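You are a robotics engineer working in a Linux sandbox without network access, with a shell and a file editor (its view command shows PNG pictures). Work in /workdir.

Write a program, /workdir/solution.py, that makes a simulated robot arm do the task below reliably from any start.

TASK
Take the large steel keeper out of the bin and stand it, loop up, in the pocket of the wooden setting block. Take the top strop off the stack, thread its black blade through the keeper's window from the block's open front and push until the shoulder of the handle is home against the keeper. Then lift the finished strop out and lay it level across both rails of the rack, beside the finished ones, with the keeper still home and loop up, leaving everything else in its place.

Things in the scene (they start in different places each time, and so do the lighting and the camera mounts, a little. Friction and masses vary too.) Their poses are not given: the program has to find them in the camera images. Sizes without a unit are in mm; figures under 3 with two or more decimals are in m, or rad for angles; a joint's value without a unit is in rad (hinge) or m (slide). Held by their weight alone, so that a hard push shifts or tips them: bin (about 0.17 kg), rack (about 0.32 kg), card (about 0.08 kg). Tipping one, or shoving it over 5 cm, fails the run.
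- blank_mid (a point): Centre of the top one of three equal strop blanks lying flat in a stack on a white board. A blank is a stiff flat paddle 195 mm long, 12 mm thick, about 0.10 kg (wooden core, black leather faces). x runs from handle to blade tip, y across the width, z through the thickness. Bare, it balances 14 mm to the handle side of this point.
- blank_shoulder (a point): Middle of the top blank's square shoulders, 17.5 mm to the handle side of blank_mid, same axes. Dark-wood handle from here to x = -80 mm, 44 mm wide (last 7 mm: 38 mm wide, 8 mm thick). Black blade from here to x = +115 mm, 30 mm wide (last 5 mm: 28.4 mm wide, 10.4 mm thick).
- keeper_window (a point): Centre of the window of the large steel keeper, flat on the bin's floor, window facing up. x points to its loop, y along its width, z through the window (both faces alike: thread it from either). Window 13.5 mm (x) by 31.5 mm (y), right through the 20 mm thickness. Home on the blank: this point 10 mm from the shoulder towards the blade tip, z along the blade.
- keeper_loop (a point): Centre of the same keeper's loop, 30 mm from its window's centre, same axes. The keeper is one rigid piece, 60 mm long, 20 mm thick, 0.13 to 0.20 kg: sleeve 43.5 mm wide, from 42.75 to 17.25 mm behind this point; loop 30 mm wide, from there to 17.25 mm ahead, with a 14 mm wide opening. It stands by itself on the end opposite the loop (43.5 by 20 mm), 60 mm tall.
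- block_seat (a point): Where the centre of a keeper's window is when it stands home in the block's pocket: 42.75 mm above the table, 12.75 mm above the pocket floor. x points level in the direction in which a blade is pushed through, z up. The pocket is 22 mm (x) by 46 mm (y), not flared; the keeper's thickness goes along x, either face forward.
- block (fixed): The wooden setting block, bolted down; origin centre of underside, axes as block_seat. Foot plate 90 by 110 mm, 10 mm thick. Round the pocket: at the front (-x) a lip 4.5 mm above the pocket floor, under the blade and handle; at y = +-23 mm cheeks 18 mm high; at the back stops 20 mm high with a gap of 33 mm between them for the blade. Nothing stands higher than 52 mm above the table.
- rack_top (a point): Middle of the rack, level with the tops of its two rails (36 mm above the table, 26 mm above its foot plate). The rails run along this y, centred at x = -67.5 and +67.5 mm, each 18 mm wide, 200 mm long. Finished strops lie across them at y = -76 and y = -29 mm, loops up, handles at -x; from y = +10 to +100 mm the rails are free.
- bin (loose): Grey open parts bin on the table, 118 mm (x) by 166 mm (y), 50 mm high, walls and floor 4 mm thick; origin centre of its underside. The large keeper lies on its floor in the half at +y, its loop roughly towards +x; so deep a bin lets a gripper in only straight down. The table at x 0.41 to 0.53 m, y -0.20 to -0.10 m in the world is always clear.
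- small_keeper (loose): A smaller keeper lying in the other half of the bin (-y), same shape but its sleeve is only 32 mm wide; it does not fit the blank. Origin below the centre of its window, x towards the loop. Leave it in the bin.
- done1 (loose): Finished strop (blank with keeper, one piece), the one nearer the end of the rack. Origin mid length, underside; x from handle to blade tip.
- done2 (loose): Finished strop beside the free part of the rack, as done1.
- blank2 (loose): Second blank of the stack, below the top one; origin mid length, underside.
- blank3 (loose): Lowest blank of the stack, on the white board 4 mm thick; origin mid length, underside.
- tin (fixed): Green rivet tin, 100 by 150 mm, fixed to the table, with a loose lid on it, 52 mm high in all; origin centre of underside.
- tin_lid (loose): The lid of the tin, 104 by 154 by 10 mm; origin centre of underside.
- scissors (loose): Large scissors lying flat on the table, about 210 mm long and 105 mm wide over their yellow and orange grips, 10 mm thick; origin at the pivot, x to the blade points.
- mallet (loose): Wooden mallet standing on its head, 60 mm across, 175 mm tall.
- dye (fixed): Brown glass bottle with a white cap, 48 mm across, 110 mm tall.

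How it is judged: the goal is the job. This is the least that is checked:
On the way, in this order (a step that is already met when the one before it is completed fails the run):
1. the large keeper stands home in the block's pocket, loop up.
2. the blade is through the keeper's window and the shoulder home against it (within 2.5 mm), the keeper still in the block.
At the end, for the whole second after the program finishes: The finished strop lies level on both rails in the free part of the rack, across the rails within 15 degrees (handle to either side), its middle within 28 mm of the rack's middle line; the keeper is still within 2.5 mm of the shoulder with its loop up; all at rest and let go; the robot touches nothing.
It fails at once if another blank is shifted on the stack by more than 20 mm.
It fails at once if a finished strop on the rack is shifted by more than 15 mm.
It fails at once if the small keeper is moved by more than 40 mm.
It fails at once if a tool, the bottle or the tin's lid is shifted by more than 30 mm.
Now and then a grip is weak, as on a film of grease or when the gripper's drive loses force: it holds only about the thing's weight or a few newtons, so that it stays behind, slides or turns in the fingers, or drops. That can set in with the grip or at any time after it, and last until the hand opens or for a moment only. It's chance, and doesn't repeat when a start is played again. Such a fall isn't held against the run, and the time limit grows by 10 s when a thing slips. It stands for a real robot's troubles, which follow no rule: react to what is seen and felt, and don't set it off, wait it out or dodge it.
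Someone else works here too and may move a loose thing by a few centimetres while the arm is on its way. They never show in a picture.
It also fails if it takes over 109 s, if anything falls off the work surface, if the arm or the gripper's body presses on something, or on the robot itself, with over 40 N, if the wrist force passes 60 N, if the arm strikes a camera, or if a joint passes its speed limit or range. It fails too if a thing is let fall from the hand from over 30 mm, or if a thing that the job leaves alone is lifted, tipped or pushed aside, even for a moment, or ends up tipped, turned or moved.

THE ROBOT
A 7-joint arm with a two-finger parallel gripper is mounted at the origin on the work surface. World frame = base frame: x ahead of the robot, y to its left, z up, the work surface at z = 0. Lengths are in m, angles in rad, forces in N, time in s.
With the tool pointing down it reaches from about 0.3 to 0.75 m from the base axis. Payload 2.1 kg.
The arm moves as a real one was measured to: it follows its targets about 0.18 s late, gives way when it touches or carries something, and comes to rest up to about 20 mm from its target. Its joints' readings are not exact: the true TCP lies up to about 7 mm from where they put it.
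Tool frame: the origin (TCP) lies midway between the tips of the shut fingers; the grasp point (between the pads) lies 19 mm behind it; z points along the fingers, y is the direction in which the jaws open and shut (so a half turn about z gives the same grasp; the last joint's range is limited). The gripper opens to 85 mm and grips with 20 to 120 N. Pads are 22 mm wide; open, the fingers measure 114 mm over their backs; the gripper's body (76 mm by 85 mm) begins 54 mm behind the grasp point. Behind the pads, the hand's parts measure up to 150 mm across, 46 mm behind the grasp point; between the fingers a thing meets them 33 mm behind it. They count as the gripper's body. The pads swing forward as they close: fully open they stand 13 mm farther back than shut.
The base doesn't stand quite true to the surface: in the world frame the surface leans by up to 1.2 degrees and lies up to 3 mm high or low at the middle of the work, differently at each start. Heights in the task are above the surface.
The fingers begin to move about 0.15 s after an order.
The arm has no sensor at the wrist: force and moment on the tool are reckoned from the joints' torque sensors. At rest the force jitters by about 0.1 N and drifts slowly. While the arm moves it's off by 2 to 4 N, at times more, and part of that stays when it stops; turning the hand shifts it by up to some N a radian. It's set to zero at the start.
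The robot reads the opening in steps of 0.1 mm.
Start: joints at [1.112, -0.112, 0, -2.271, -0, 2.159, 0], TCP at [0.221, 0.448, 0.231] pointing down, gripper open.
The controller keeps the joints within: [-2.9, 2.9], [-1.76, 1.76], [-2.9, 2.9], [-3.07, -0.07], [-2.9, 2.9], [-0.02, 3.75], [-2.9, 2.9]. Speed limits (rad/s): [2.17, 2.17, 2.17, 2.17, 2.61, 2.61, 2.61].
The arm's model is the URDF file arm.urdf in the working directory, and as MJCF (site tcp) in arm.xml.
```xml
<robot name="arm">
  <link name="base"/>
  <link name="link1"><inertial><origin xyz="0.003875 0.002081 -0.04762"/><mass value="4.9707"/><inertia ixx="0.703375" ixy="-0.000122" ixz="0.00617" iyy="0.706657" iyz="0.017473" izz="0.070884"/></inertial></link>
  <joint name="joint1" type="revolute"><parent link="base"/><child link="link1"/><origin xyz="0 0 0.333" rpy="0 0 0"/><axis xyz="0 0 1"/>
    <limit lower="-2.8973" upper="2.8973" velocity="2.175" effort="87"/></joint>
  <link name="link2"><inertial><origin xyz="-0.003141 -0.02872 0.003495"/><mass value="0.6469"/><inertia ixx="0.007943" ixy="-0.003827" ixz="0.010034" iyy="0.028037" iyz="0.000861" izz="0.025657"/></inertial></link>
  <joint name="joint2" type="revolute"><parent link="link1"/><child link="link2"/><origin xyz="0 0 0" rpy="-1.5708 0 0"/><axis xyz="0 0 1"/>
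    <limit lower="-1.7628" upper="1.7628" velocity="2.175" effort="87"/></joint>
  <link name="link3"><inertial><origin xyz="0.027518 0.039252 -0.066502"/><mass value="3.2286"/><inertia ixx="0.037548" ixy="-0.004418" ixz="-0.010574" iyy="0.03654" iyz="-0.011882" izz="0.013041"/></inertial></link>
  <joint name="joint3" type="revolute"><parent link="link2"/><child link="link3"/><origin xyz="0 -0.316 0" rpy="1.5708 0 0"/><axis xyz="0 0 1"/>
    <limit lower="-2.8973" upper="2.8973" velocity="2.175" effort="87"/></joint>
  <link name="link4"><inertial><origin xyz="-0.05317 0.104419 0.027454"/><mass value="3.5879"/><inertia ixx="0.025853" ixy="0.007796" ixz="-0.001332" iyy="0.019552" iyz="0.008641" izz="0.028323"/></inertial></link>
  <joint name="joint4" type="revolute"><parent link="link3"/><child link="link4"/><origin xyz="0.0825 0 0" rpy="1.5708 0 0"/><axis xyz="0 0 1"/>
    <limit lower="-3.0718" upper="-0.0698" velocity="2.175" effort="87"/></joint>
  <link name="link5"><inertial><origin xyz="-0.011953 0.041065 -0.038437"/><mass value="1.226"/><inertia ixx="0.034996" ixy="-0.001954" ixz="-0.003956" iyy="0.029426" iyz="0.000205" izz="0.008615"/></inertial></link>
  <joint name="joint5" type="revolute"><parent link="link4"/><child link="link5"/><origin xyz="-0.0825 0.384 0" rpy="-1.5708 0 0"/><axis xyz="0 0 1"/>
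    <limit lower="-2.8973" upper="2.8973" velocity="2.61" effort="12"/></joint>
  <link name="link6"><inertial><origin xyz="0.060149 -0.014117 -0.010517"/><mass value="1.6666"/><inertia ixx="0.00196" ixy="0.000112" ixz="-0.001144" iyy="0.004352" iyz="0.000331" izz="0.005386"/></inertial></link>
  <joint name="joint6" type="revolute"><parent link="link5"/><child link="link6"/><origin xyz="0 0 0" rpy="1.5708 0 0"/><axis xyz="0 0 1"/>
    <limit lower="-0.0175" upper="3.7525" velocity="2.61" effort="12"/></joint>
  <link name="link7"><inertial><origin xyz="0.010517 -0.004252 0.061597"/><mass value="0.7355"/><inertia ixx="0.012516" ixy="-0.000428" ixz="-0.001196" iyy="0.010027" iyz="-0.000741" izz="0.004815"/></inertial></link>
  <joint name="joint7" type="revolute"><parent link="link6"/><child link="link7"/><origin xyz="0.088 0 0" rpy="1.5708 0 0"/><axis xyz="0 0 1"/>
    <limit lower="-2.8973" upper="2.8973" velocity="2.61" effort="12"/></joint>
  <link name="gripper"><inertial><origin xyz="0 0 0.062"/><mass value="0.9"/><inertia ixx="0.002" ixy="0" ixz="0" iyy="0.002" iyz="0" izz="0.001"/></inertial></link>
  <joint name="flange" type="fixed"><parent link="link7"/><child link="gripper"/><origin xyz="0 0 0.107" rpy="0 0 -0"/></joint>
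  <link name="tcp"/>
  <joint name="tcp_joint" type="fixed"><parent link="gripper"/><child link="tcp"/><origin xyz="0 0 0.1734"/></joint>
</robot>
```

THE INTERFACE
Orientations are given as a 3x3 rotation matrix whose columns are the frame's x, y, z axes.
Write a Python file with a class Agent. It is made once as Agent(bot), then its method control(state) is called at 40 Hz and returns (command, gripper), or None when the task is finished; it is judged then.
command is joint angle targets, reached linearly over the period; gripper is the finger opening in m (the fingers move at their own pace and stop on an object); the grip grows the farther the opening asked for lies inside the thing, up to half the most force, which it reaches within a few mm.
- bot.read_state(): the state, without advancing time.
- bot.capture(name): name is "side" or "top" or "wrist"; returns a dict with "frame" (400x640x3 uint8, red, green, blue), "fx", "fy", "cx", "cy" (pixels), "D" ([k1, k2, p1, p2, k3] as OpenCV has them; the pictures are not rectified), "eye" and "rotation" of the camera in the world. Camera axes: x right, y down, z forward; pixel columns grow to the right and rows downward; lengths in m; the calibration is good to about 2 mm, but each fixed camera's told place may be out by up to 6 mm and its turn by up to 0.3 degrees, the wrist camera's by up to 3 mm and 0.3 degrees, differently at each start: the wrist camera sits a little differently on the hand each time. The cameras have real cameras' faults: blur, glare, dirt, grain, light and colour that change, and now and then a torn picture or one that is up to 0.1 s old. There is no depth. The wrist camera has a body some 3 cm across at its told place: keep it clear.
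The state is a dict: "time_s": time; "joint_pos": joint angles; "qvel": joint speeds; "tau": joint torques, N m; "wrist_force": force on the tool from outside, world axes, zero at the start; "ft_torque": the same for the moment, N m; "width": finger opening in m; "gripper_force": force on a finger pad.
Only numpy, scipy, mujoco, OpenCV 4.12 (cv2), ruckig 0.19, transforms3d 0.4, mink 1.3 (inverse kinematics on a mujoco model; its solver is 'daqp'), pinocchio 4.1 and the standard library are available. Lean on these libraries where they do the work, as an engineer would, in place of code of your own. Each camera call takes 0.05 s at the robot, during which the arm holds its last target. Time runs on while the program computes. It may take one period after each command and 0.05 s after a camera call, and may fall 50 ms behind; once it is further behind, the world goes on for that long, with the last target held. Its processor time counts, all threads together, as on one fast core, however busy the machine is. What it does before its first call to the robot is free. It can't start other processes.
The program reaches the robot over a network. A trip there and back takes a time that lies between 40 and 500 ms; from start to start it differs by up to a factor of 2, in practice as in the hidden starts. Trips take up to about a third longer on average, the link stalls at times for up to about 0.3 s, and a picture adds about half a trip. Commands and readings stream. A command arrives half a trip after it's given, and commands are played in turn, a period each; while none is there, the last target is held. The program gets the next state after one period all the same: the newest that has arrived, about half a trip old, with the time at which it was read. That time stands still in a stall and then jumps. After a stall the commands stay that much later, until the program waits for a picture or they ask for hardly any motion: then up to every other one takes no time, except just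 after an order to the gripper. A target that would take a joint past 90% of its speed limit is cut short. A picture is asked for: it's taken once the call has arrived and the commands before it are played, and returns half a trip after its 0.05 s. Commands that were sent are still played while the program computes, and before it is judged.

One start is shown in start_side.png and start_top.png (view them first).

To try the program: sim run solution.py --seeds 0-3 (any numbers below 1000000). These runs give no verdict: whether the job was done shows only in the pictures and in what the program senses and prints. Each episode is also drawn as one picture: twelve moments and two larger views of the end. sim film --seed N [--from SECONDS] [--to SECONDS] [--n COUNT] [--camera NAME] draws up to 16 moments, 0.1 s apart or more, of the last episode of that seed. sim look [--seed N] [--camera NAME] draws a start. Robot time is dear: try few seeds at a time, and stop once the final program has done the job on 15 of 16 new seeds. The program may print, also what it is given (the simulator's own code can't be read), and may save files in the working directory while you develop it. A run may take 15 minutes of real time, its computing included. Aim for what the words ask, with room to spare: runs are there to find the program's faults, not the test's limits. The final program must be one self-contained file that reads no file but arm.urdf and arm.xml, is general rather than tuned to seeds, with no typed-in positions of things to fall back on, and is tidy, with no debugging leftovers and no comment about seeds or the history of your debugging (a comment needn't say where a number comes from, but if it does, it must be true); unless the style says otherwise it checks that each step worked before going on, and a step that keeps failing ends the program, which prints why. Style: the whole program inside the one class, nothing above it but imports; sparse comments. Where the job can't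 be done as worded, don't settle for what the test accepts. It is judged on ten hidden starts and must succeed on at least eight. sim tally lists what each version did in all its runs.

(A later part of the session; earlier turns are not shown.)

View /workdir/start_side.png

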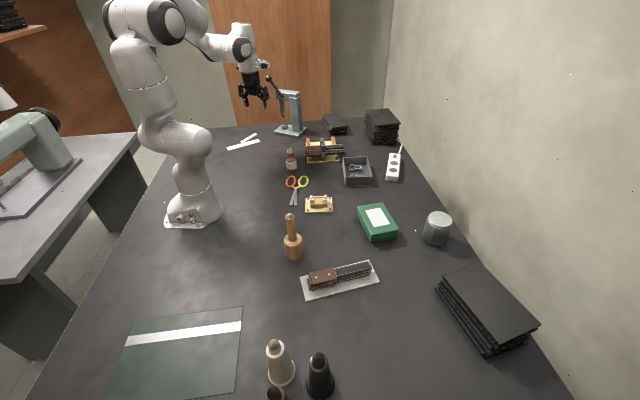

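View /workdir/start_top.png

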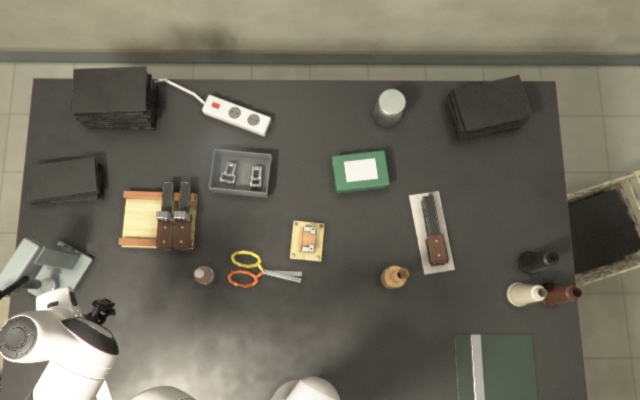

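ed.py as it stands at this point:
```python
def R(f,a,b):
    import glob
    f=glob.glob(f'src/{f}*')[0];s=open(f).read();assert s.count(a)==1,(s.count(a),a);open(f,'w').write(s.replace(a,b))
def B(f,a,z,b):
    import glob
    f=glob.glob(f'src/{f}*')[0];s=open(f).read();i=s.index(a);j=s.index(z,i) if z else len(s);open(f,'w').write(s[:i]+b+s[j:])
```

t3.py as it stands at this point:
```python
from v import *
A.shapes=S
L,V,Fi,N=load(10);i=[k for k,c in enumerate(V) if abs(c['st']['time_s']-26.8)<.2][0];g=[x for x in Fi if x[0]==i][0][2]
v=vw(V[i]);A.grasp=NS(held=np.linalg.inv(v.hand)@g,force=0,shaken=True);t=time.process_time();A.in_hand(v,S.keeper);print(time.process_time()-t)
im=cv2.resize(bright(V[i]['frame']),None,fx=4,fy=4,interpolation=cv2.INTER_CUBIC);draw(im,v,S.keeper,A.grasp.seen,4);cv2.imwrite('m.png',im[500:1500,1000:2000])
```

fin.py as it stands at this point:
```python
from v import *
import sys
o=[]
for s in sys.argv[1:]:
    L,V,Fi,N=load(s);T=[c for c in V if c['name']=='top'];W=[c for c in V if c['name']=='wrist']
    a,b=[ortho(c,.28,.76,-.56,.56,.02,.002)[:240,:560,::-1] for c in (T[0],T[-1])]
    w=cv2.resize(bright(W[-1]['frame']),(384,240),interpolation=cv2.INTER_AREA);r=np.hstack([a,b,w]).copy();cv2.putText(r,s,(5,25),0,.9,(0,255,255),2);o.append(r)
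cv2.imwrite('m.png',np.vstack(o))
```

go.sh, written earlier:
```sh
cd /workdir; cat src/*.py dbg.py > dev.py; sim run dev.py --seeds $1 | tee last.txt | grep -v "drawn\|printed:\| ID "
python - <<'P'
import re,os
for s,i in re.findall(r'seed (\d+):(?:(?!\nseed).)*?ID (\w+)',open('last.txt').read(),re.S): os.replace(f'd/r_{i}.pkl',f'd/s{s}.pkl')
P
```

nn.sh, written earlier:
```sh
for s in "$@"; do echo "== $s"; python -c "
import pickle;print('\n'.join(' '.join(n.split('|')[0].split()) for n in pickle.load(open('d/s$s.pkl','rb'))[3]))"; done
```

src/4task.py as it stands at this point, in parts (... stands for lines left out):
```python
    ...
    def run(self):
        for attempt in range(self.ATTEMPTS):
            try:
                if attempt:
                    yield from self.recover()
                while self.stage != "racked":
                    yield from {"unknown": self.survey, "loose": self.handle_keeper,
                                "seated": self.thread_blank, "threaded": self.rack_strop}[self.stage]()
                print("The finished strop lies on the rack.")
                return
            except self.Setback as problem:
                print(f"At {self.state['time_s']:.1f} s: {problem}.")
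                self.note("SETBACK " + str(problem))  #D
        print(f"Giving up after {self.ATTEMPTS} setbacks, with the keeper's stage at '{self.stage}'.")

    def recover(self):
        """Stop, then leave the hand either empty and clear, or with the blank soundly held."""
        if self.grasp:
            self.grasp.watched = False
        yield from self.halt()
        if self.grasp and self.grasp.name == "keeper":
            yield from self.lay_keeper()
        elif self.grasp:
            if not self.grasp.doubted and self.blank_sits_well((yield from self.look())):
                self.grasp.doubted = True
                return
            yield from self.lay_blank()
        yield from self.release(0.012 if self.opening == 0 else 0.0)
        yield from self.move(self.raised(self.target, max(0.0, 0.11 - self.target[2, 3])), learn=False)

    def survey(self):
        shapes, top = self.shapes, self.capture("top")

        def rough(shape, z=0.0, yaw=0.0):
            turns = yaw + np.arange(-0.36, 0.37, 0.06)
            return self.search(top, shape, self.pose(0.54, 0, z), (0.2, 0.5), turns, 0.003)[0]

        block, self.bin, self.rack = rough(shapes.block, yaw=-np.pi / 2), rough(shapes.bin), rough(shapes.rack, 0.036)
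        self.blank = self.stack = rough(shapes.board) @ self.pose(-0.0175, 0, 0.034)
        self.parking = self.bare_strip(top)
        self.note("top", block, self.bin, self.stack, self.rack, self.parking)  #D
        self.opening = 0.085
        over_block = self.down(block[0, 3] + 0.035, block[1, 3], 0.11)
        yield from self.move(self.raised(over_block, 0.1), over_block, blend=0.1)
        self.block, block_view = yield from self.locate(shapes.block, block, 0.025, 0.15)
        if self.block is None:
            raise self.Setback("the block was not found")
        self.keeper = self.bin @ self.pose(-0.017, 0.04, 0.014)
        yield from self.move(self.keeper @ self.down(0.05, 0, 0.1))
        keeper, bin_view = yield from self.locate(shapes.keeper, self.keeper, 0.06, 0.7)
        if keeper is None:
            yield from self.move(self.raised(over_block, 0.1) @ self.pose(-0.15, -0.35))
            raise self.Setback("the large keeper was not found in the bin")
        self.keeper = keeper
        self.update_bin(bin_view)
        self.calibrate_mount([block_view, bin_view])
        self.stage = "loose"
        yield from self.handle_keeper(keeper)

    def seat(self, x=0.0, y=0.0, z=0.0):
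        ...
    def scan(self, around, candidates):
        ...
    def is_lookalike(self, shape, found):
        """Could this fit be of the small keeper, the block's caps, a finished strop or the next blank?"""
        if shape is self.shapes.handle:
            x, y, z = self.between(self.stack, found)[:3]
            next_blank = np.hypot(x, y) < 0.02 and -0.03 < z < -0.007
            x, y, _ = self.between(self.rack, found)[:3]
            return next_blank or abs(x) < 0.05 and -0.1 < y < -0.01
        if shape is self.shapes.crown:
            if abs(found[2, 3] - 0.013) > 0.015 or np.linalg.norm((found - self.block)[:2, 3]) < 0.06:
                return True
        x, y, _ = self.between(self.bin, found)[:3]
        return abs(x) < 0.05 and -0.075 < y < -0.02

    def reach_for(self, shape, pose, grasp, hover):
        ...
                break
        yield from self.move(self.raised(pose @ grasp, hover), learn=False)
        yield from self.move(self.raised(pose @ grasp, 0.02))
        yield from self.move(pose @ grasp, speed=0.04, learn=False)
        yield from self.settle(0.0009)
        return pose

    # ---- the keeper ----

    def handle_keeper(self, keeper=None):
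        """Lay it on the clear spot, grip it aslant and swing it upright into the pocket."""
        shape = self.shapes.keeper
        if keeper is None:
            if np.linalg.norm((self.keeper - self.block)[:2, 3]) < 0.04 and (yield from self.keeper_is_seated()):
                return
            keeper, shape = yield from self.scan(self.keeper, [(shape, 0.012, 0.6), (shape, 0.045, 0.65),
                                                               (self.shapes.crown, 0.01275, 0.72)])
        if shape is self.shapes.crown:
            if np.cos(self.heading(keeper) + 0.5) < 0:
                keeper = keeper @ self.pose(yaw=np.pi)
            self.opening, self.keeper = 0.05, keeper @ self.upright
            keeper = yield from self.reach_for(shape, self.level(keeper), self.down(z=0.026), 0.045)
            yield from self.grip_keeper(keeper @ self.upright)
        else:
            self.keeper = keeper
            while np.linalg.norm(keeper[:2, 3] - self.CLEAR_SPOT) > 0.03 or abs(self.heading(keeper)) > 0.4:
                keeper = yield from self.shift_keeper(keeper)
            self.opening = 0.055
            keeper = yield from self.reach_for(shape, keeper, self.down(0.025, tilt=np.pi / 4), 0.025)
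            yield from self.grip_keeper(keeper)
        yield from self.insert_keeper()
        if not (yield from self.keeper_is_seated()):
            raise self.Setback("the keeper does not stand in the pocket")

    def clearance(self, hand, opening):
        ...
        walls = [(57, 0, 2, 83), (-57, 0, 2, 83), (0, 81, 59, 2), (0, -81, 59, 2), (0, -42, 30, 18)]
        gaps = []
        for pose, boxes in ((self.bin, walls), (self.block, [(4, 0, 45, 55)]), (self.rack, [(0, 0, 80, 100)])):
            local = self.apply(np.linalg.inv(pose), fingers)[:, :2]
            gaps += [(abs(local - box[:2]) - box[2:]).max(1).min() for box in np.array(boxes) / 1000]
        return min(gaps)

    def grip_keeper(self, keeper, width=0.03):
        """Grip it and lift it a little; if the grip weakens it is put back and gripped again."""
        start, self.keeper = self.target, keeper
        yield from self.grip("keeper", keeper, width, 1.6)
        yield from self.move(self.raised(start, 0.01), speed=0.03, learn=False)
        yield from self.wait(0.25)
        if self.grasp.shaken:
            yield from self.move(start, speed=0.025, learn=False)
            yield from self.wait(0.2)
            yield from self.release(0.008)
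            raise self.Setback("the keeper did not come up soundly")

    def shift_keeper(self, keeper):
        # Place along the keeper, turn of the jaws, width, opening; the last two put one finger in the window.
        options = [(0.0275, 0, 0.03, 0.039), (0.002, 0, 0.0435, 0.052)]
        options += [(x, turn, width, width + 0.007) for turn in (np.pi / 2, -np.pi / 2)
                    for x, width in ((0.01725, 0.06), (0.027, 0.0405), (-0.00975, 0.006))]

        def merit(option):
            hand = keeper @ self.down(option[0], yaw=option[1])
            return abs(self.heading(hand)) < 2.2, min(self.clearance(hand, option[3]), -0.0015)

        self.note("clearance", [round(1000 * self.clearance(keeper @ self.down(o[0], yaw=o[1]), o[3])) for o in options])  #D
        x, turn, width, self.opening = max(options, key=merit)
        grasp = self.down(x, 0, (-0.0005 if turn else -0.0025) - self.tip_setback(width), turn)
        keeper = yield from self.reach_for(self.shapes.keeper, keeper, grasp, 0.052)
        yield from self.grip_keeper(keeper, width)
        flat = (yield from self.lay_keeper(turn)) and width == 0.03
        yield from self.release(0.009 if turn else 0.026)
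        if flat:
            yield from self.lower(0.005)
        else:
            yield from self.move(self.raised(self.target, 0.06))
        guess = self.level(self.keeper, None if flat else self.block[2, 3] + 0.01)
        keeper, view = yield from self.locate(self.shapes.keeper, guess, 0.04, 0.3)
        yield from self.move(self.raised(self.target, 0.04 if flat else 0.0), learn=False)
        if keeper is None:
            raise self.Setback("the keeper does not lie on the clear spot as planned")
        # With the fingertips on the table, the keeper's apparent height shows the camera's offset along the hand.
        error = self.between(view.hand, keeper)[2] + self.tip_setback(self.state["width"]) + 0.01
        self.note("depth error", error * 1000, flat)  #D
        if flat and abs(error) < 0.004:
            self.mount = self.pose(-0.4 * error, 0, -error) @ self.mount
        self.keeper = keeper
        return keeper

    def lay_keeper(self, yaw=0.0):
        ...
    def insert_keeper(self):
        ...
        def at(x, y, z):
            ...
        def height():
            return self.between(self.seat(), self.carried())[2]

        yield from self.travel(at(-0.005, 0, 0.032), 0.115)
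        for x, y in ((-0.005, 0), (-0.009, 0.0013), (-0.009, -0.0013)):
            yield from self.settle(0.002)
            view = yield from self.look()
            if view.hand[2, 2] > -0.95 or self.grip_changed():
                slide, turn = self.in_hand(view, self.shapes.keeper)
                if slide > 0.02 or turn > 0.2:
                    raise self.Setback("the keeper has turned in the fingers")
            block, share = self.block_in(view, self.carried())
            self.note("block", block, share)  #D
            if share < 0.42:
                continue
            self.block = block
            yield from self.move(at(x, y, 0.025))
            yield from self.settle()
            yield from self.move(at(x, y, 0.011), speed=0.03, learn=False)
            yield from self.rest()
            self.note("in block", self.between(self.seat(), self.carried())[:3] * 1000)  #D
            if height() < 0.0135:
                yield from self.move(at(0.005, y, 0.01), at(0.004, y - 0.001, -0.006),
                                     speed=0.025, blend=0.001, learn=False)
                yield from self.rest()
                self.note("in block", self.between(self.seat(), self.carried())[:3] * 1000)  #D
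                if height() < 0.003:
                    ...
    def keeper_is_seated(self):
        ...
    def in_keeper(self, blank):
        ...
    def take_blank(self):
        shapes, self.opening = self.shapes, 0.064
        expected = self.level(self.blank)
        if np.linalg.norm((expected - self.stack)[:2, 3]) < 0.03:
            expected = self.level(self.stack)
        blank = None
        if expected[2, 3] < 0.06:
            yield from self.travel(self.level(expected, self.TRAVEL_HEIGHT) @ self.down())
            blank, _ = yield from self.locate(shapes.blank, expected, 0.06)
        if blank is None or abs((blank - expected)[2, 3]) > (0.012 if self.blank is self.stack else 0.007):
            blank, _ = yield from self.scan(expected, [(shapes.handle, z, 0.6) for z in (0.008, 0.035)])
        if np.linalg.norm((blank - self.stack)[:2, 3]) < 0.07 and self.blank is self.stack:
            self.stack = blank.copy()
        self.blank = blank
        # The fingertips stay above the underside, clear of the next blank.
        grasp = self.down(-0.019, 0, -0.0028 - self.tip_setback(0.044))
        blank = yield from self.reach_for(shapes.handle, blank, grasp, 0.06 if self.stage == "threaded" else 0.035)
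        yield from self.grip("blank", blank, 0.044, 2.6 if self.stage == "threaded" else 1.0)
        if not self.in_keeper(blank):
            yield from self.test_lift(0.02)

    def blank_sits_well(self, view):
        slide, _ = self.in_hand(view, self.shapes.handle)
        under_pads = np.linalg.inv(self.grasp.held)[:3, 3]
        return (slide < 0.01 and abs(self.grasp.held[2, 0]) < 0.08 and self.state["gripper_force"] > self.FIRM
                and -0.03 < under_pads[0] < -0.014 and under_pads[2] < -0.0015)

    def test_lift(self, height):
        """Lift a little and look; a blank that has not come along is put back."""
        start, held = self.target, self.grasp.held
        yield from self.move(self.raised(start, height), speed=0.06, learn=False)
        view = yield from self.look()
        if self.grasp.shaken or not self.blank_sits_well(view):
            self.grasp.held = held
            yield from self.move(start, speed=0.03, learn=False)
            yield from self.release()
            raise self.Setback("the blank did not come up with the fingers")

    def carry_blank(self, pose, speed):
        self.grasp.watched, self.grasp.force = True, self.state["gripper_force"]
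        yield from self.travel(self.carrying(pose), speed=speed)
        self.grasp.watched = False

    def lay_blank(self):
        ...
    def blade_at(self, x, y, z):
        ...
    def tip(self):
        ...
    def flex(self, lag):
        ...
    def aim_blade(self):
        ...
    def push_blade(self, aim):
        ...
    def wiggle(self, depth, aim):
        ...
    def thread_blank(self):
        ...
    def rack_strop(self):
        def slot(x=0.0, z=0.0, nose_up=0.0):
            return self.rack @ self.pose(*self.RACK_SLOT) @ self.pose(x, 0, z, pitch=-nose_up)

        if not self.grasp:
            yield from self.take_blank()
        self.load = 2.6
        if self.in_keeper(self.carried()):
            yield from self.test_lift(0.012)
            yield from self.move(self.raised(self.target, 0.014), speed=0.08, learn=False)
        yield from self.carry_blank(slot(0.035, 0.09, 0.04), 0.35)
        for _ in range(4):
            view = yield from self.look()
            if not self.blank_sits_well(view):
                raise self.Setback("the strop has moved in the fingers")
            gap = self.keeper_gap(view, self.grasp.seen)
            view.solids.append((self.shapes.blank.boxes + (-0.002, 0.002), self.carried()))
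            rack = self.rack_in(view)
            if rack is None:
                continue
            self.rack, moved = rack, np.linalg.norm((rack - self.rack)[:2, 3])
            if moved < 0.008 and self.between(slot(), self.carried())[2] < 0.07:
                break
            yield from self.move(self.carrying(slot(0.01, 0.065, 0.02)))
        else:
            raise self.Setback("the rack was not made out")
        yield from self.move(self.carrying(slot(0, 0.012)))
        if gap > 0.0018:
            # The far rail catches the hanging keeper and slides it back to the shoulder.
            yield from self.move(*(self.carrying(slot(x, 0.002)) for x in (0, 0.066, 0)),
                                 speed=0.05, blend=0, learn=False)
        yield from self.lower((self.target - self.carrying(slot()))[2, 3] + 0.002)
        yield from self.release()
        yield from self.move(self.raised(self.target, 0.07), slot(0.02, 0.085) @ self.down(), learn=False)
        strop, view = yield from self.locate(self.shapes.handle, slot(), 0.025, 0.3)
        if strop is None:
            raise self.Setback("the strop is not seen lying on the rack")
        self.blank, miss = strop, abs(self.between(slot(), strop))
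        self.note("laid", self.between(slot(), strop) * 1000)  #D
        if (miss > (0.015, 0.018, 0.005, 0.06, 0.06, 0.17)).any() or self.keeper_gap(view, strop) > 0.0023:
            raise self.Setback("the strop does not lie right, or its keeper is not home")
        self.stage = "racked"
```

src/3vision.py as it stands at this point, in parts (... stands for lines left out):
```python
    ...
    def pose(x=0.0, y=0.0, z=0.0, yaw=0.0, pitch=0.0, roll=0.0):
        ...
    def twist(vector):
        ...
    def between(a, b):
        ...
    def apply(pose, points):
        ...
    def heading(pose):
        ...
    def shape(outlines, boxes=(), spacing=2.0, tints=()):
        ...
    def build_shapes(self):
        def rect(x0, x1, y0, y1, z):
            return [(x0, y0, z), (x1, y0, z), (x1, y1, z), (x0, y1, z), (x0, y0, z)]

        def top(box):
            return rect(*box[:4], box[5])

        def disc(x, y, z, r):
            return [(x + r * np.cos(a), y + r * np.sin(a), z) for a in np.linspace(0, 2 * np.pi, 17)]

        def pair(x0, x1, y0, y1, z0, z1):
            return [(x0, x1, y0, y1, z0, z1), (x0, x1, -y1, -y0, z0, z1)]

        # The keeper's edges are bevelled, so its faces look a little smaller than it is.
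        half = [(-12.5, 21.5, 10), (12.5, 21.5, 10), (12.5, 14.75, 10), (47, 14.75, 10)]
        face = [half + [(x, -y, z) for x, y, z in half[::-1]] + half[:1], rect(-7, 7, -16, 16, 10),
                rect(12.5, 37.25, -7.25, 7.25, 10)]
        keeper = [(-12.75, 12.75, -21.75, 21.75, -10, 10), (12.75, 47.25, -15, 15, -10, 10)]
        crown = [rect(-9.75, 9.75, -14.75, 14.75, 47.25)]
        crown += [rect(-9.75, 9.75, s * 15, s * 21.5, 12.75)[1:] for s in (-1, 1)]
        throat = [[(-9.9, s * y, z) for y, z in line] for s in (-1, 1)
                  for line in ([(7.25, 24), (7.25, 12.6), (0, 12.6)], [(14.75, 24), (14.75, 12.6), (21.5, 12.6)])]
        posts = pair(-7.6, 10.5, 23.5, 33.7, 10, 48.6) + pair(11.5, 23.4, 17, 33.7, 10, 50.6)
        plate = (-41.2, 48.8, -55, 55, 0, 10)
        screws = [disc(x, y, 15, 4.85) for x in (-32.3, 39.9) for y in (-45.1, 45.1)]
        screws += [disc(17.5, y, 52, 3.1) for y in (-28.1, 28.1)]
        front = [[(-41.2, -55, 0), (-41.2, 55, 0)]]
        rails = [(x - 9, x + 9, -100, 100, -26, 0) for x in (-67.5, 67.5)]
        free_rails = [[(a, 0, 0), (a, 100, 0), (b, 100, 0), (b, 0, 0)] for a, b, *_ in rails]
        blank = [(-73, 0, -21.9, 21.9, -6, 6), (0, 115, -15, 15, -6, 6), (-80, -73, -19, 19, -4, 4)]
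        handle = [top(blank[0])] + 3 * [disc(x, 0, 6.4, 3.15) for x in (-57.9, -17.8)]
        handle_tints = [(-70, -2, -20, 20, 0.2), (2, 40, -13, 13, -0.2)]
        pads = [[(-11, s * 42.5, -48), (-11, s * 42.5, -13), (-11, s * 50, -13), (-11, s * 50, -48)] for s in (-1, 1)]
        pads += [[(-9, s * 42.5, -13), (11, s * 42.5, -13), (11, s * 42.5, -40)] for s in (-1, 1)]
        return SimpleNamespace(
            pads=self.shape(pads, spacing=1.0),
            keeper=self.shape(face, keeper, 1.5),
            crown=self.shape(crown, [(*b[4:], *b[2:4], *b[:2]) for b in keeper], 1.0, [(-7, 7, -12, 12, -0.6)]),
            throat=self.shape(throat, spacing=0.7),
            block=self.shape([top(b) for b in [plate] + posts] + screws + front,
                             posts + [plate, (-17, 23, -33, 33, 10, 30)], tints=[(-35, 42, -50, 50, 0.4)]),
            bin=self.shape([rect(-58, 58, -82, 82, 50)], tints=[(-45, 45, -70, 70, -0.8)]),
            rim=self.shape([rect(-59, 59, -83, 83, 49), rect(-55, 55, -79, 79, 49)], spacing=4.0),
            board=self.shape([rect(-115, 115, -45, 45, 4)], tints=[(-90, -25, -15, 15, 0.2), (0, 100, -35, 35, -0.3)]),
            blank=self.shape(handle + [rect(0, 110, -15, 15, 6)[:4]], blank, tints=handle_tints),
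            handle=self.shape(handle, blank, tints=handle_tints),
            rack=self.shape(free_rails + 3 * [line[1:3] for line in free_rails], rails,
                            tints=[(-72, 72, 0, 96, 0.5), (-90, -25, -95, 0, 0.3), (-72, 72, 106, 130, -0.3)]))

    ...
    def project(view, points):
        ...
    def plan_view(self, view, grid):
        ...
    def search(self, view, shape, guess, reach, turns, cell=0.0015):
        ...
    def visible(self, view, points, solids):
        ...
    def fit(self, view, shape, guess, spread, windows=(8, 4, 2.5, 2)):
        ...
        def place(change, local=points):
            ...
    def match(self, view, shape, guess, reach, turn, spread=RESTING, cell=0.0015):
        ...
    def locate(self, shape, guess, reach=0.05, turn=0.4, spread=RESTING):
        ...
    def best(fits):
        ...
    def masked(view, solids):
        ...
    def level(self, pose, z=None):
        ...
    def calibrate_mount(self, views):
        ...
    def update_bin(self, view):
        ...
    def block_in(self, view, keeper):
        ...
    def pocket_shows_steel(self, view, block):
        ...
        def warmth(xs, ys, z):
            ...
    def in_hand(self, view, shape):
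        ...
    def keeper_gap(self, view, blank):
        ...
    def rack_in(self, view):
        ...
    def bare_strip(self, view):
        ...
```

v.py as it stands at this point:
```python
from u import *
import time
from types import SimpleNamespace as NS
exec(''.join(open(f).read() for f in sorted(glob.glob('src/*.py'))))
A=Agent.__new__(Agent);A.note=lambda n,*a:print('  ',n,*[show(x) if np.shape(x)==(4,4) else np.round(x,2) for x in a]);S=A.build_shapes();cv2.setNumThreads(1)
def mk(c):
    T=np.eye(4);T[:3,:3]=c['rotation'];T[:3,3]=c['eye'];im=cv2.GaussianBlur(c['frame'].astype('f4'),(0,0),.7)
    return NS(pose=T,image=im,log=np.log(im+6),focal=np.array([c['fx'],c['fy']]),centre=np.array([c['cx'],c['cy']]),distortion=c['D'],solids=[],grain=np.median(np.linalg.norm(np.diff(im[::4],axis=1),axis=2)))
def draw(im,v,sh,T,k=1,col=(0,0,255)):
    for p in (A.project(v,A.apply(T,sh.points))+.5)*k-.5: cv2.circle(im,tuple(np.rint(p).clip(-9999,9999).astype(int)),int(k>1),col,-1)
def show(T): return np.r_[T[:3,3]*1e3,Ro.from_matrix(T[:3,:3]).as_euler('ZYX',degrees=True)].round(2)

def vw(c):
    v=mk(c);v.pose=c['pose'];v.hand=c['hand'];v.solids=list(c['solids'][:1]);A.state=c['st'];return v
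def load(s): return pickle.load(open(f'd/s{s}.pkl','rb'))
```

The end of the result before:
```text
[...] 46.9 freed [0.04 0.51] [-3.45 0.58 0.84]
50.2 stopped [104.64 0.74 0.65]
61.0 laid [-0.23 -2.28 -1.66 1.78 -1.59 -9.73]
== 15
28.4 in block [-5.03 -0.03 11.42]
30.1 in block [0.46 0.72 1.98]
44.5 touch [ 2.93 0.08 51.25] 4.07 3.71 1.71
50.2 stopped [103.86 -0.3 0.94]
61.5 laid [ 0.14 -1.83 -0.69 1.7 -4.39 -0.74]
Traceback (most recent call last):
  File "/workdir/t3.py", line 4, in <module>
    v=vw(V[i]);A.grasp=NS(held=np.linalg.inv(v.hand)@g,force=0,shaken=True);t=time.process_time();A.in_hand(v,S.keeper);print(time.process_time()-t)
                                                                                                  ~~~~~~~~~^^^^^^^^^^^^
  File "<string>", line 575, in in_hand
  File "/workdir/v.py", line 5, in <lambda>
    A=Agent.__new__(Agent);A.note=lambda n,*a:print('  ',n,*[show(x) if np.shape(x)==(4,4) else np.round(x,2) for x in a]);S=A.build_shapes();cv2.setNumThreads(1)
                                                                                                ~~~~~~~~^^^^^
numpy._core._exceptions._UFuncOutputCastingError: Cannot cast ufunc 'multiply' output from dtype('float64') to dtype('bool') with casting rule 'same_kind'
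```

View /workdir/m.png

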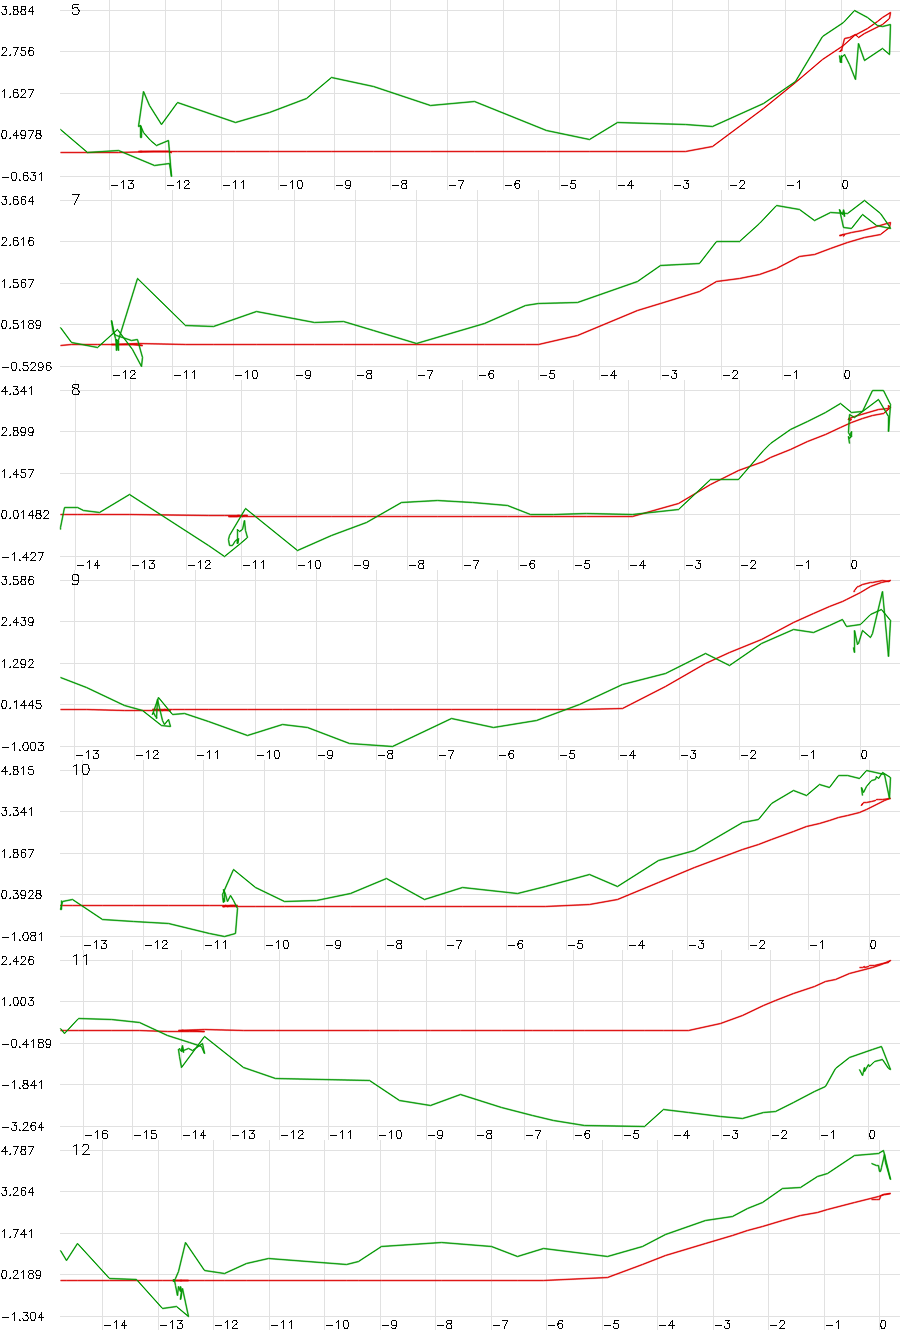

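```bash
cd /workdir; python - <<'E'
from ed import *
R(4,"    # ---- the keeper ----",'''    def pick(self, shape, pose, grasp, hover, width, weight, lift=True):
        """Grip a part and lift it a little; if the grip proves weak, put it back and grip again."""
        opening, name = self.opening, "blank" if shape is self.shapes.handle else "keeper"
        for _ in range(3):
            pose = yield from self.reach_for(shape, pose, grasp, hover)
            part = pose @ self.upright if shape is self.shapes.crown else pose
            setattr(self, name, part)
            try:
                yield from self.grip(name, part, width, weight)
                if lift:
                    yield from self.test_lift()
                return
            except self.Setback as problem:
                self.report(problem)
            self.opening = opening
            yield from self.release(0.0)
        raise self.Setback(f"no sound grip on the {name}")

    def test_lift(self):
        start = self.target
        yield from self.move(self.raised(start, 0.011), speed=0.03, learn=False)
        yield from self.wait(0.25)
        if self.grasp.shaken:
            yield from self.move(start, speed=0.025, learn=False)
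            yield from self.wait(0.2)
            yield from self.release(0.008)
            raise self.Setback("the grip weakened as the part was lifted")

    # ---- the keeper ----''')
B(4,"    def grip_keeper","    def shift_keeper","")
B(4,"            self.opening, self.keeper = 0.05","        else:\n            self.keeper = keeper",'''            self.opening = 0.05
            yield from self.pick(shape, self.level(keeper), self.down(z=0.026), 0.045, 0.03, 1.6)
''')
B(4,"            keeper = yield from self.reach_for(shape, keeper, self.down(0.025","        yield from self.insert_keeper()",'''            yield from self.pick(shape, keeper, self.down(0.025, tilt=np.pi / 4), 0.025, 0.03, 1.6)
''')
B(4,"        keeper = yield from self.reach_for(self.shapes.keeper","        flat = (yield",'''        yield from self.pick(self.shapes.keeper, keeper, grasp, 0.052, width, 1.6)
''')
B(4,"        blank = yield from self.reach_for(shapes.handle","    def blank_sits_well",'''        hover, weight = (0.06, 2.6) if self.stage == "threaded" else (0.035, 1.0)
        yield from self.pick(shapes.handle, blank, grasp, hover, 0.044, weight, lift=not self.in_keeper(blank))

''')
B(4,"    def test_lift(self, height)","    def carry_blank","")
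R(4,"self.test_lift(0.012)","self.test_lift()")
R(4,"height() < 0.003:","height() < 0.0038:")
R(4,"""            if abs(found[2, 3] - 0.013) > 0.015 or np.linalg.norm((found - self.block)[:2, 3]) < 0.06:""","""            standing = found[2, 2] > 0.99 and abs(found[2, 3] - 0.013) < 0.015
            if not standing or np.linalg.norm((found - self.block)[:2, 3]) < 0.06:""")
B(4,'                print(f"At {','        print(f"Giving','                self.report(problem)\n')
R(4,"    def recover(",'''    def report(self, problem):
        print(f"At {self.state['time_s']:.1f} s: {problem}.")
        self.note("SETBACK " + str(problem))  #D

    def recover(''')
R(3,"        pads = [[(-11, s * 42.5, -48), (-11, s * 42.5, -13), (-11, s * 50, -13), (-11, s * 50, -48)] for s in (-1, 1)]\n        pads += [[(-9, s * 42.5, -13), (11, s * 42.5, -13), (11, s * 42.5, -40)] for s in (-1, 1)]\n",
'''        pad = [[(-11.6, 42.5, -49.5), (-11.6, 42.5, -14.5), (-11.6, 50, -14.5), (-11.6, 50, -49.5)],
               [(-9.6, 42.5, -14.5), (10.4, 42.5, -14.5), (10.4, 42.5, -41.5)]]
        pads = [[(x, s * y, z) for x, y, z in line] for line in pad for s in (-1, 1)]
''')
E
sed -i 's/np.round(x,2)/np.round(x*1.,2)/' v.py; python t3.py
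cat > inj.py <<'E'
import sys,pickle,zlib,numpy as np
T={'k1':("g.name=='keeper' and x<.58 and z>.09",12,.004),
   'k2':("g.name=='keeper' and H[2,2]>-.75 and abs(H[1,2])>.6 and z<.11",12,.004),
   'k3':("g.name=='keeper' and g.held[2,0]<-.5 and H[2,2]<-.93",12,.004),
   'b1':("g.name=='blank' and z>.11 and abs(y)<.22",12,.004),
   'b2':("g.name=='blank' and z<.05 and abs(s.tip()[1])<.01 and s.tip()[0]>.04",12,.004),
   'b3':("g.name=='blank' and z<.105 and abs(s.tip()[1])<.01 and abs(s.tip()[0])<.01",12,.004),
   'b4':("g.name=='blank' and z>.11 and abs(y)<.35",12,.004),
   'b5':("g.name=='blank' and z>.11 and abs(y)<.3",4000,.00155),
   's1':("s.stage=='threaded' and z>.11 and abs(y)>.15",12,.004),
   's2':("s.stage=='threaded' and z>.11 and abs(y)>.1",4000,.0013),
   's3':("s.stage=='threaded' and z>.06",12,.004)}
o={}
for a in sys.argv[1:]:
    s,k=a.split(':');V=pickle.load(open(f'd/s{s}.pkl','rb'))[1];o['%08x'%zlib.crc32(np.array(V[0]['eye']).tobytes())]=T[k]
open('fault.py','w').write('Agent.FAULT = %r\n'%o)
E
sed -i 's/dbg.py >/dbg.py fault.py >/' go.sh; python inj.py 12:k1 13:k2 14:b1 15:b2;sh go.sh 12-15; sh nn.sh 12 13 14 15 | grep "==\|touch\|stopped\|freed\|SETB\|in block\|laid\|scan\|False\|INJ"; python fin.py 12 13 14 15
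```

View /workdir/m.png

```text
   in hand [-24.04   0.49  18.88  -0.    43.13 180.  ] 0.66 0.0
0.3805257580000001
seed 12: ran (76.22 s, 2.85 s of it while the program computed)
  peaks (forces smoothed over 0.04 s; joint_speed as a share of its limit): {'wrist_N': 15.86, 'joint_speed': 0.76}
    At 11.4 s: the keeper slipped out of the fingers.
    The finished strop lies on the rack.
seed 13: stopped at 109.01 s: out of time (109.01 s, 9.72 s of it while the program computed)
  peaks (forces smoothed over 0.04 s; joint_speed as a share of its limit): {'wrist_N': 13.96, 'joint_speed': 0.75}
    At 27.1 s: the keeper slipped out of the fingers.
    At 40.1 s: something keeps the hand from its goal.
    At 57.4 s: the part to be gripped is not where it was.
    At 67.9 s: the part to be gripped is not where it was.
    At 84.4 s: something keeps the hand from its goal.
    At 101.5 s: something keeps the hand from its goal.
seed 14: ran (95.02 s, 3.23 s of it while the program computed)
  peaks (forces smoothed over 0.04 s; joint_speed as a share of its limit): {'wrist_N': 15.92, 'joint_speed': 0.81}
    At 40.6 s: the grip on the blank gave way.
    At 40.9 s: the blank slipped out of the fingers.
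    The finished strop lies on the rack.
seed 15: stopped at 119.01 s: out of time (119.01 s, 10.1 s of it while the program computed)
  peaks (forces smoothed over 0.04 s; joint_speed as a share of its limit): {'wrist_N': 12.4, 'joint_speed': 0.74}
    At 49.5 s: the blank slipped out of the fingers.
    At 62.1 s: the blank slipped out of the fingers.
    At 77.7 s: nothing was felt under the hand.
    At 99.1 s: the fallen part was not found.
    At 115.6 s: the fallen part was not found.
4 run
== 12
10.7 INJECT
11.4 SETBACK the keeper slipped out of the fingers
14.8 scan [501.47 -89.61 15.91 -17.78 -0.76 0.51] 0.94
14.8 scan [500.93 -89.97 17.54 -17.66 0.21 -0.42] 0.94
14.8 scan [502.64 -92.14 -16.35 -17.2 -6.36 6.56] 0.74
39.0 in block [-5.28 -0.18 9.51]
40.7 in block [0.59 0.81 1.78]
56.6 touch [ 2.73 0.84 50.47] 3.35 4.39 1.61
63.2 stopped [103.78 -0.61 0.89]
74.1 laid [ 1.75 -0.6 -0.42 2.64 2.12 6.74]
== 13
26.2 INJECT
27.1 SETBACK the keeper slipped out of the fingers
34.3 scan [489.69 10.99 51.2 -93.83 -26.22 1.01] 0.89
34.3 scan [487.5 12.58 90.89 -93.85 -5.46 1.9 ] 0.49
34.3 scan [570.81 51.81 69.15 -86.67 9.18 7.24] 0.6
40.1 SETBACK something keeps the hand from its goal
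47.2 scan [484.18 16.48 76.98 -89.64 -5.39 -16.49] 0.55
47.2 scan [488.78 -25.63 53.74 87.33 3.82 4.58] 0.54
47.2 scan [485.33 -9.56 45.14 178.97 2.92 6.45] 0.61
49.2 scan [633.73 123.7 21.23 6.21 2.05 0.03] 0.77
49.2 scan [632.88 122.48 23.83 6.42 2.91 -0.71] 0.79
49.2 scan [654.08 105.7 19.76 -86.19 -1.98 4.04] 0.76
51.5 scan [462.68 33.49 28.22 -93. 0.84 -4.53] 0.48
51.5 scan [486.82 -26.1 68.91 89.9 12.04 10.52] 0.47
51.5 scan [390.36 124.91 37.26 178.61 0.3 -6.78] 0.19
53.8 scan [494.56 19.8 50.1 -86.49 -0.27 15.28] 0.68
53.8 scan [494.25 20.49 52.94 -86.71 -2.64 16.05] 0.73
53.8 scan [525.29 320.32 48.64 173.61 1.4 -1.41] 0.93
57.4 SETBACK the part to be gripped is not where it was
65.0 scan [492.59 17.43 1.75 -91.18 -23.42 -5.39] 0.61
65.0 scan [492.95 -22.27 55.06 91.92 -14.44 -16.5 ] 0.63
65.0 scan [ 566.89 84.56 35.94 -175.15 -4.01 -6.94] 0.48
67.9 SETBACK the part to be gripped is not where it was
75.1 scan [492.53 24.42 47.02 -87.57 29.38 10.43] 0.5
75.1 scan [491.66 -22.94 52.34 89.78 -12.24 -11.34] 0.6
75.1 scan [571.84 51.52 55.54 -87.8 3.31 1.62] 0.52
77.3 scan [634.56 124.81 19.19 5.8 1.15 0.46] 0.78
77.3 scan [633.33 122.99 23.12 6.28 2.69 -0.8 ] 0.79
77.3 scan [ 599.8 100.69 11.8 -174.99 -4.15 -4.64] 0.74
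84.4 SETBACK something keeps the hand from its goal
92.1 scan [490.77 23.53 70.53 -86.87 35.08 11.09] 0.57
92.1 scan [492.91 -22.14 57.29 92.71 -15.48 -16.79] 0.6
92.1 scan [ 565.87 83.2 41.13 -174.02 -2.34 -7.59] 0.49
94.3 scan [635.21 125.03 18.68 6.09 1.03 0.77] 0.77
94.3 scan [633.77 122.95 23.2 6.58 2.76 -0.69] 0.77
94.3 scan [ 600.49 100.98 10.4 -174.8 -4.26 -4.71] 0.72
101.5 SETBACK something keeps the hand from its goal
== 14
27.5 in block [-5.1 -0.03 10.83]
29.2 in block [-1.17 1.55 2.22]
40.3 INJECT
40.6 SETBACK the grip on the blank gave way
40.9 SETBACK the blank slipped out of the fingers
44.9 scan [484.09 90.41 10.87 -54.22 -5.41 -0.32] 0.99
44.9 scan [435.43 148.18 29.18 127.13 -1.49 12.04] 0.7
54.8 touch [ 2.85 0.84 51.93] 4.73 5.6 4.28
58.7 stopped [-10.44 -0.23 -0.08]
60.8 freed [-0.37 -0.83] [-8.25 -0.16 -1.39]
61.9 stopped [-10.46 -1.19 -0.21]
62.9 freed [-0.92 -1.25] [-8.4 -1.28 -1.53]
63.9 stopped [-10.39 -1.57 -0.8 ]
64.9 freed [-1.2 -1.55] [-8.12 -1.39 -1.76]
65.9 stopped [-10.61 -2.44 -1.06]
67.0 freed [-1.4 -1.77] [-8.61 -1.53 -1.91]
68.0 stopped [-10.61 -2.38 -1.2 ]
69.0 freed [-1.49 -2.01] [-8.22 -1.55 -2.17]
70.0 stopped [-10.38 -1.98 -1.25]
72.2 freed [-1.01 -2.76] [-7.71 -0.68 -3.25]
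73.3 stopped [-5.47 -0.82 -2.1 ]
75.5 freed [-0.36 -3.03] [-2.83 0.08 -3.22]
78.8 stopped [104.82 0.16 1.12]
92.9 laid [-0.36 -0.99 -2.72 0.73 -1.53 -1.98]
== 15
28.9 in block [-5.1 -0.21 11.03]
30.5 in block [-1.9 0.81 2.48]
44.8 touch [ 2.97 0.26 50.83] 3.66 3.2 0.78
48.8 INJECT
49.5 SETBACK the blank slipped out of the fingers
55.7 scan [498.42 133.63 12.41 83.17 11.34 1.04] 0.73
55.7 scan [497.75 133.04 15.11 83.16 11.79 3.58] 0.67
62.1 SETBACK the blank slipped out of the fingers
77.7 SETBACK nothing was felt under the hand
90.2 scan [444.67 -24.93 7.57 90.61 -15.27 -22.1 ] 0.26
90.2 scan [588.33 80.69 40.52 86.66 -15.95 2.84] 0.35
90.2 scan [413.8 103.9 61.92 179.36 -3.51 -3.51] 0.27
92.3 scan [620.15 113.59 18.05 -5.17 0.6 -1.74] 0.78
92.3 scan [618.9 111.95 21.98 -4.61 2.36 -2.59] 0.77
92.3 scan [630.28 87.97 26.93 -93.15 -2.35 -4.53] 0.66
94.4 scan [439.45 -23.34 4.94 91.39 -27.06 -6.8 ] 0.38
94.4 scan [424.86 -22.36 52.54 87.7 -12.9 16.55] 0.38
94.4 scan [351.19 124.25 39.07 -4.96 0.55 2.85] 0.15
96.7 scan [471.16 317.28 9.91 3.67 0.73 -1.56] 0.38
96.7 scan [443.7 40.21 32.67 1.25 1.32 3.82] 0.21
96.7 scan [492.12 300.45 26.39 -89.83 11.62 0.95] 0.89
99.1 scan [ 450.24 -295.16 24.05 -97.5 6.89 -10.52] 0.37
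99.1 scan [ 450.94 -296.06 23.09 -94.31 4.01 -2.83] 0.34
99.1 scan [ 570.91 -109.39 14.15 -90.4 3.61 0.79] 0.26
99.1 SETBACK the fallen part was not found
106.6 scan [447.71 35.73 15.43 -97.7 -16.65 1.35] 0.34
106.6 scan [ 455.54 24.75 57.98 -100.32 0.29 13.96] 0.28
106.6 scan [413.46 105.71 59.66 178.81 -3.78 -7.58] 0.26
108.6 scan [620.18 113.64 18. -5.25 0.56 -1.52] 0.77
108.6 scan [618.65 111.6 22.79 -4.52 2.66 -2.74] 0.77
108.6 scan [634.5 89.16 23.53 -94.6 -2.14 -0.68] 0.65
110.8 scan [440.97 -23.06 1.74 91.58 -27.72 -11.75] 0.41
110.8 scan [431.82 -23.54 30.11 86.62 -7.55 6.82] 0.39
110.8 scan [351.18 123.95 38.47 -4.89 0.6 2.13] 0.14
113.2 scan [471.3 315.05 12.76 4.2 0.46 -3.45] 0.38
113.2 scan [444.09 36.19 25.86 0.83 -0.02 -3.15] 0.23
113.2 scan [492.15 300.54 26.14 -89.84 11.58 0.94] 0.91
115.6 scan [ 449.88 -295.4 23.49 -99.94 5.97 -14.65] 0.37
115.6 scan [ 451.17 -297. 20.36 -94.01 5.15 -3.59] 0.41
115.6 scan [504.13 -5.12 -11.34 173.15 1.23 1.7 ] 0.44
115.6 SETBACK the fallen part was not found
```

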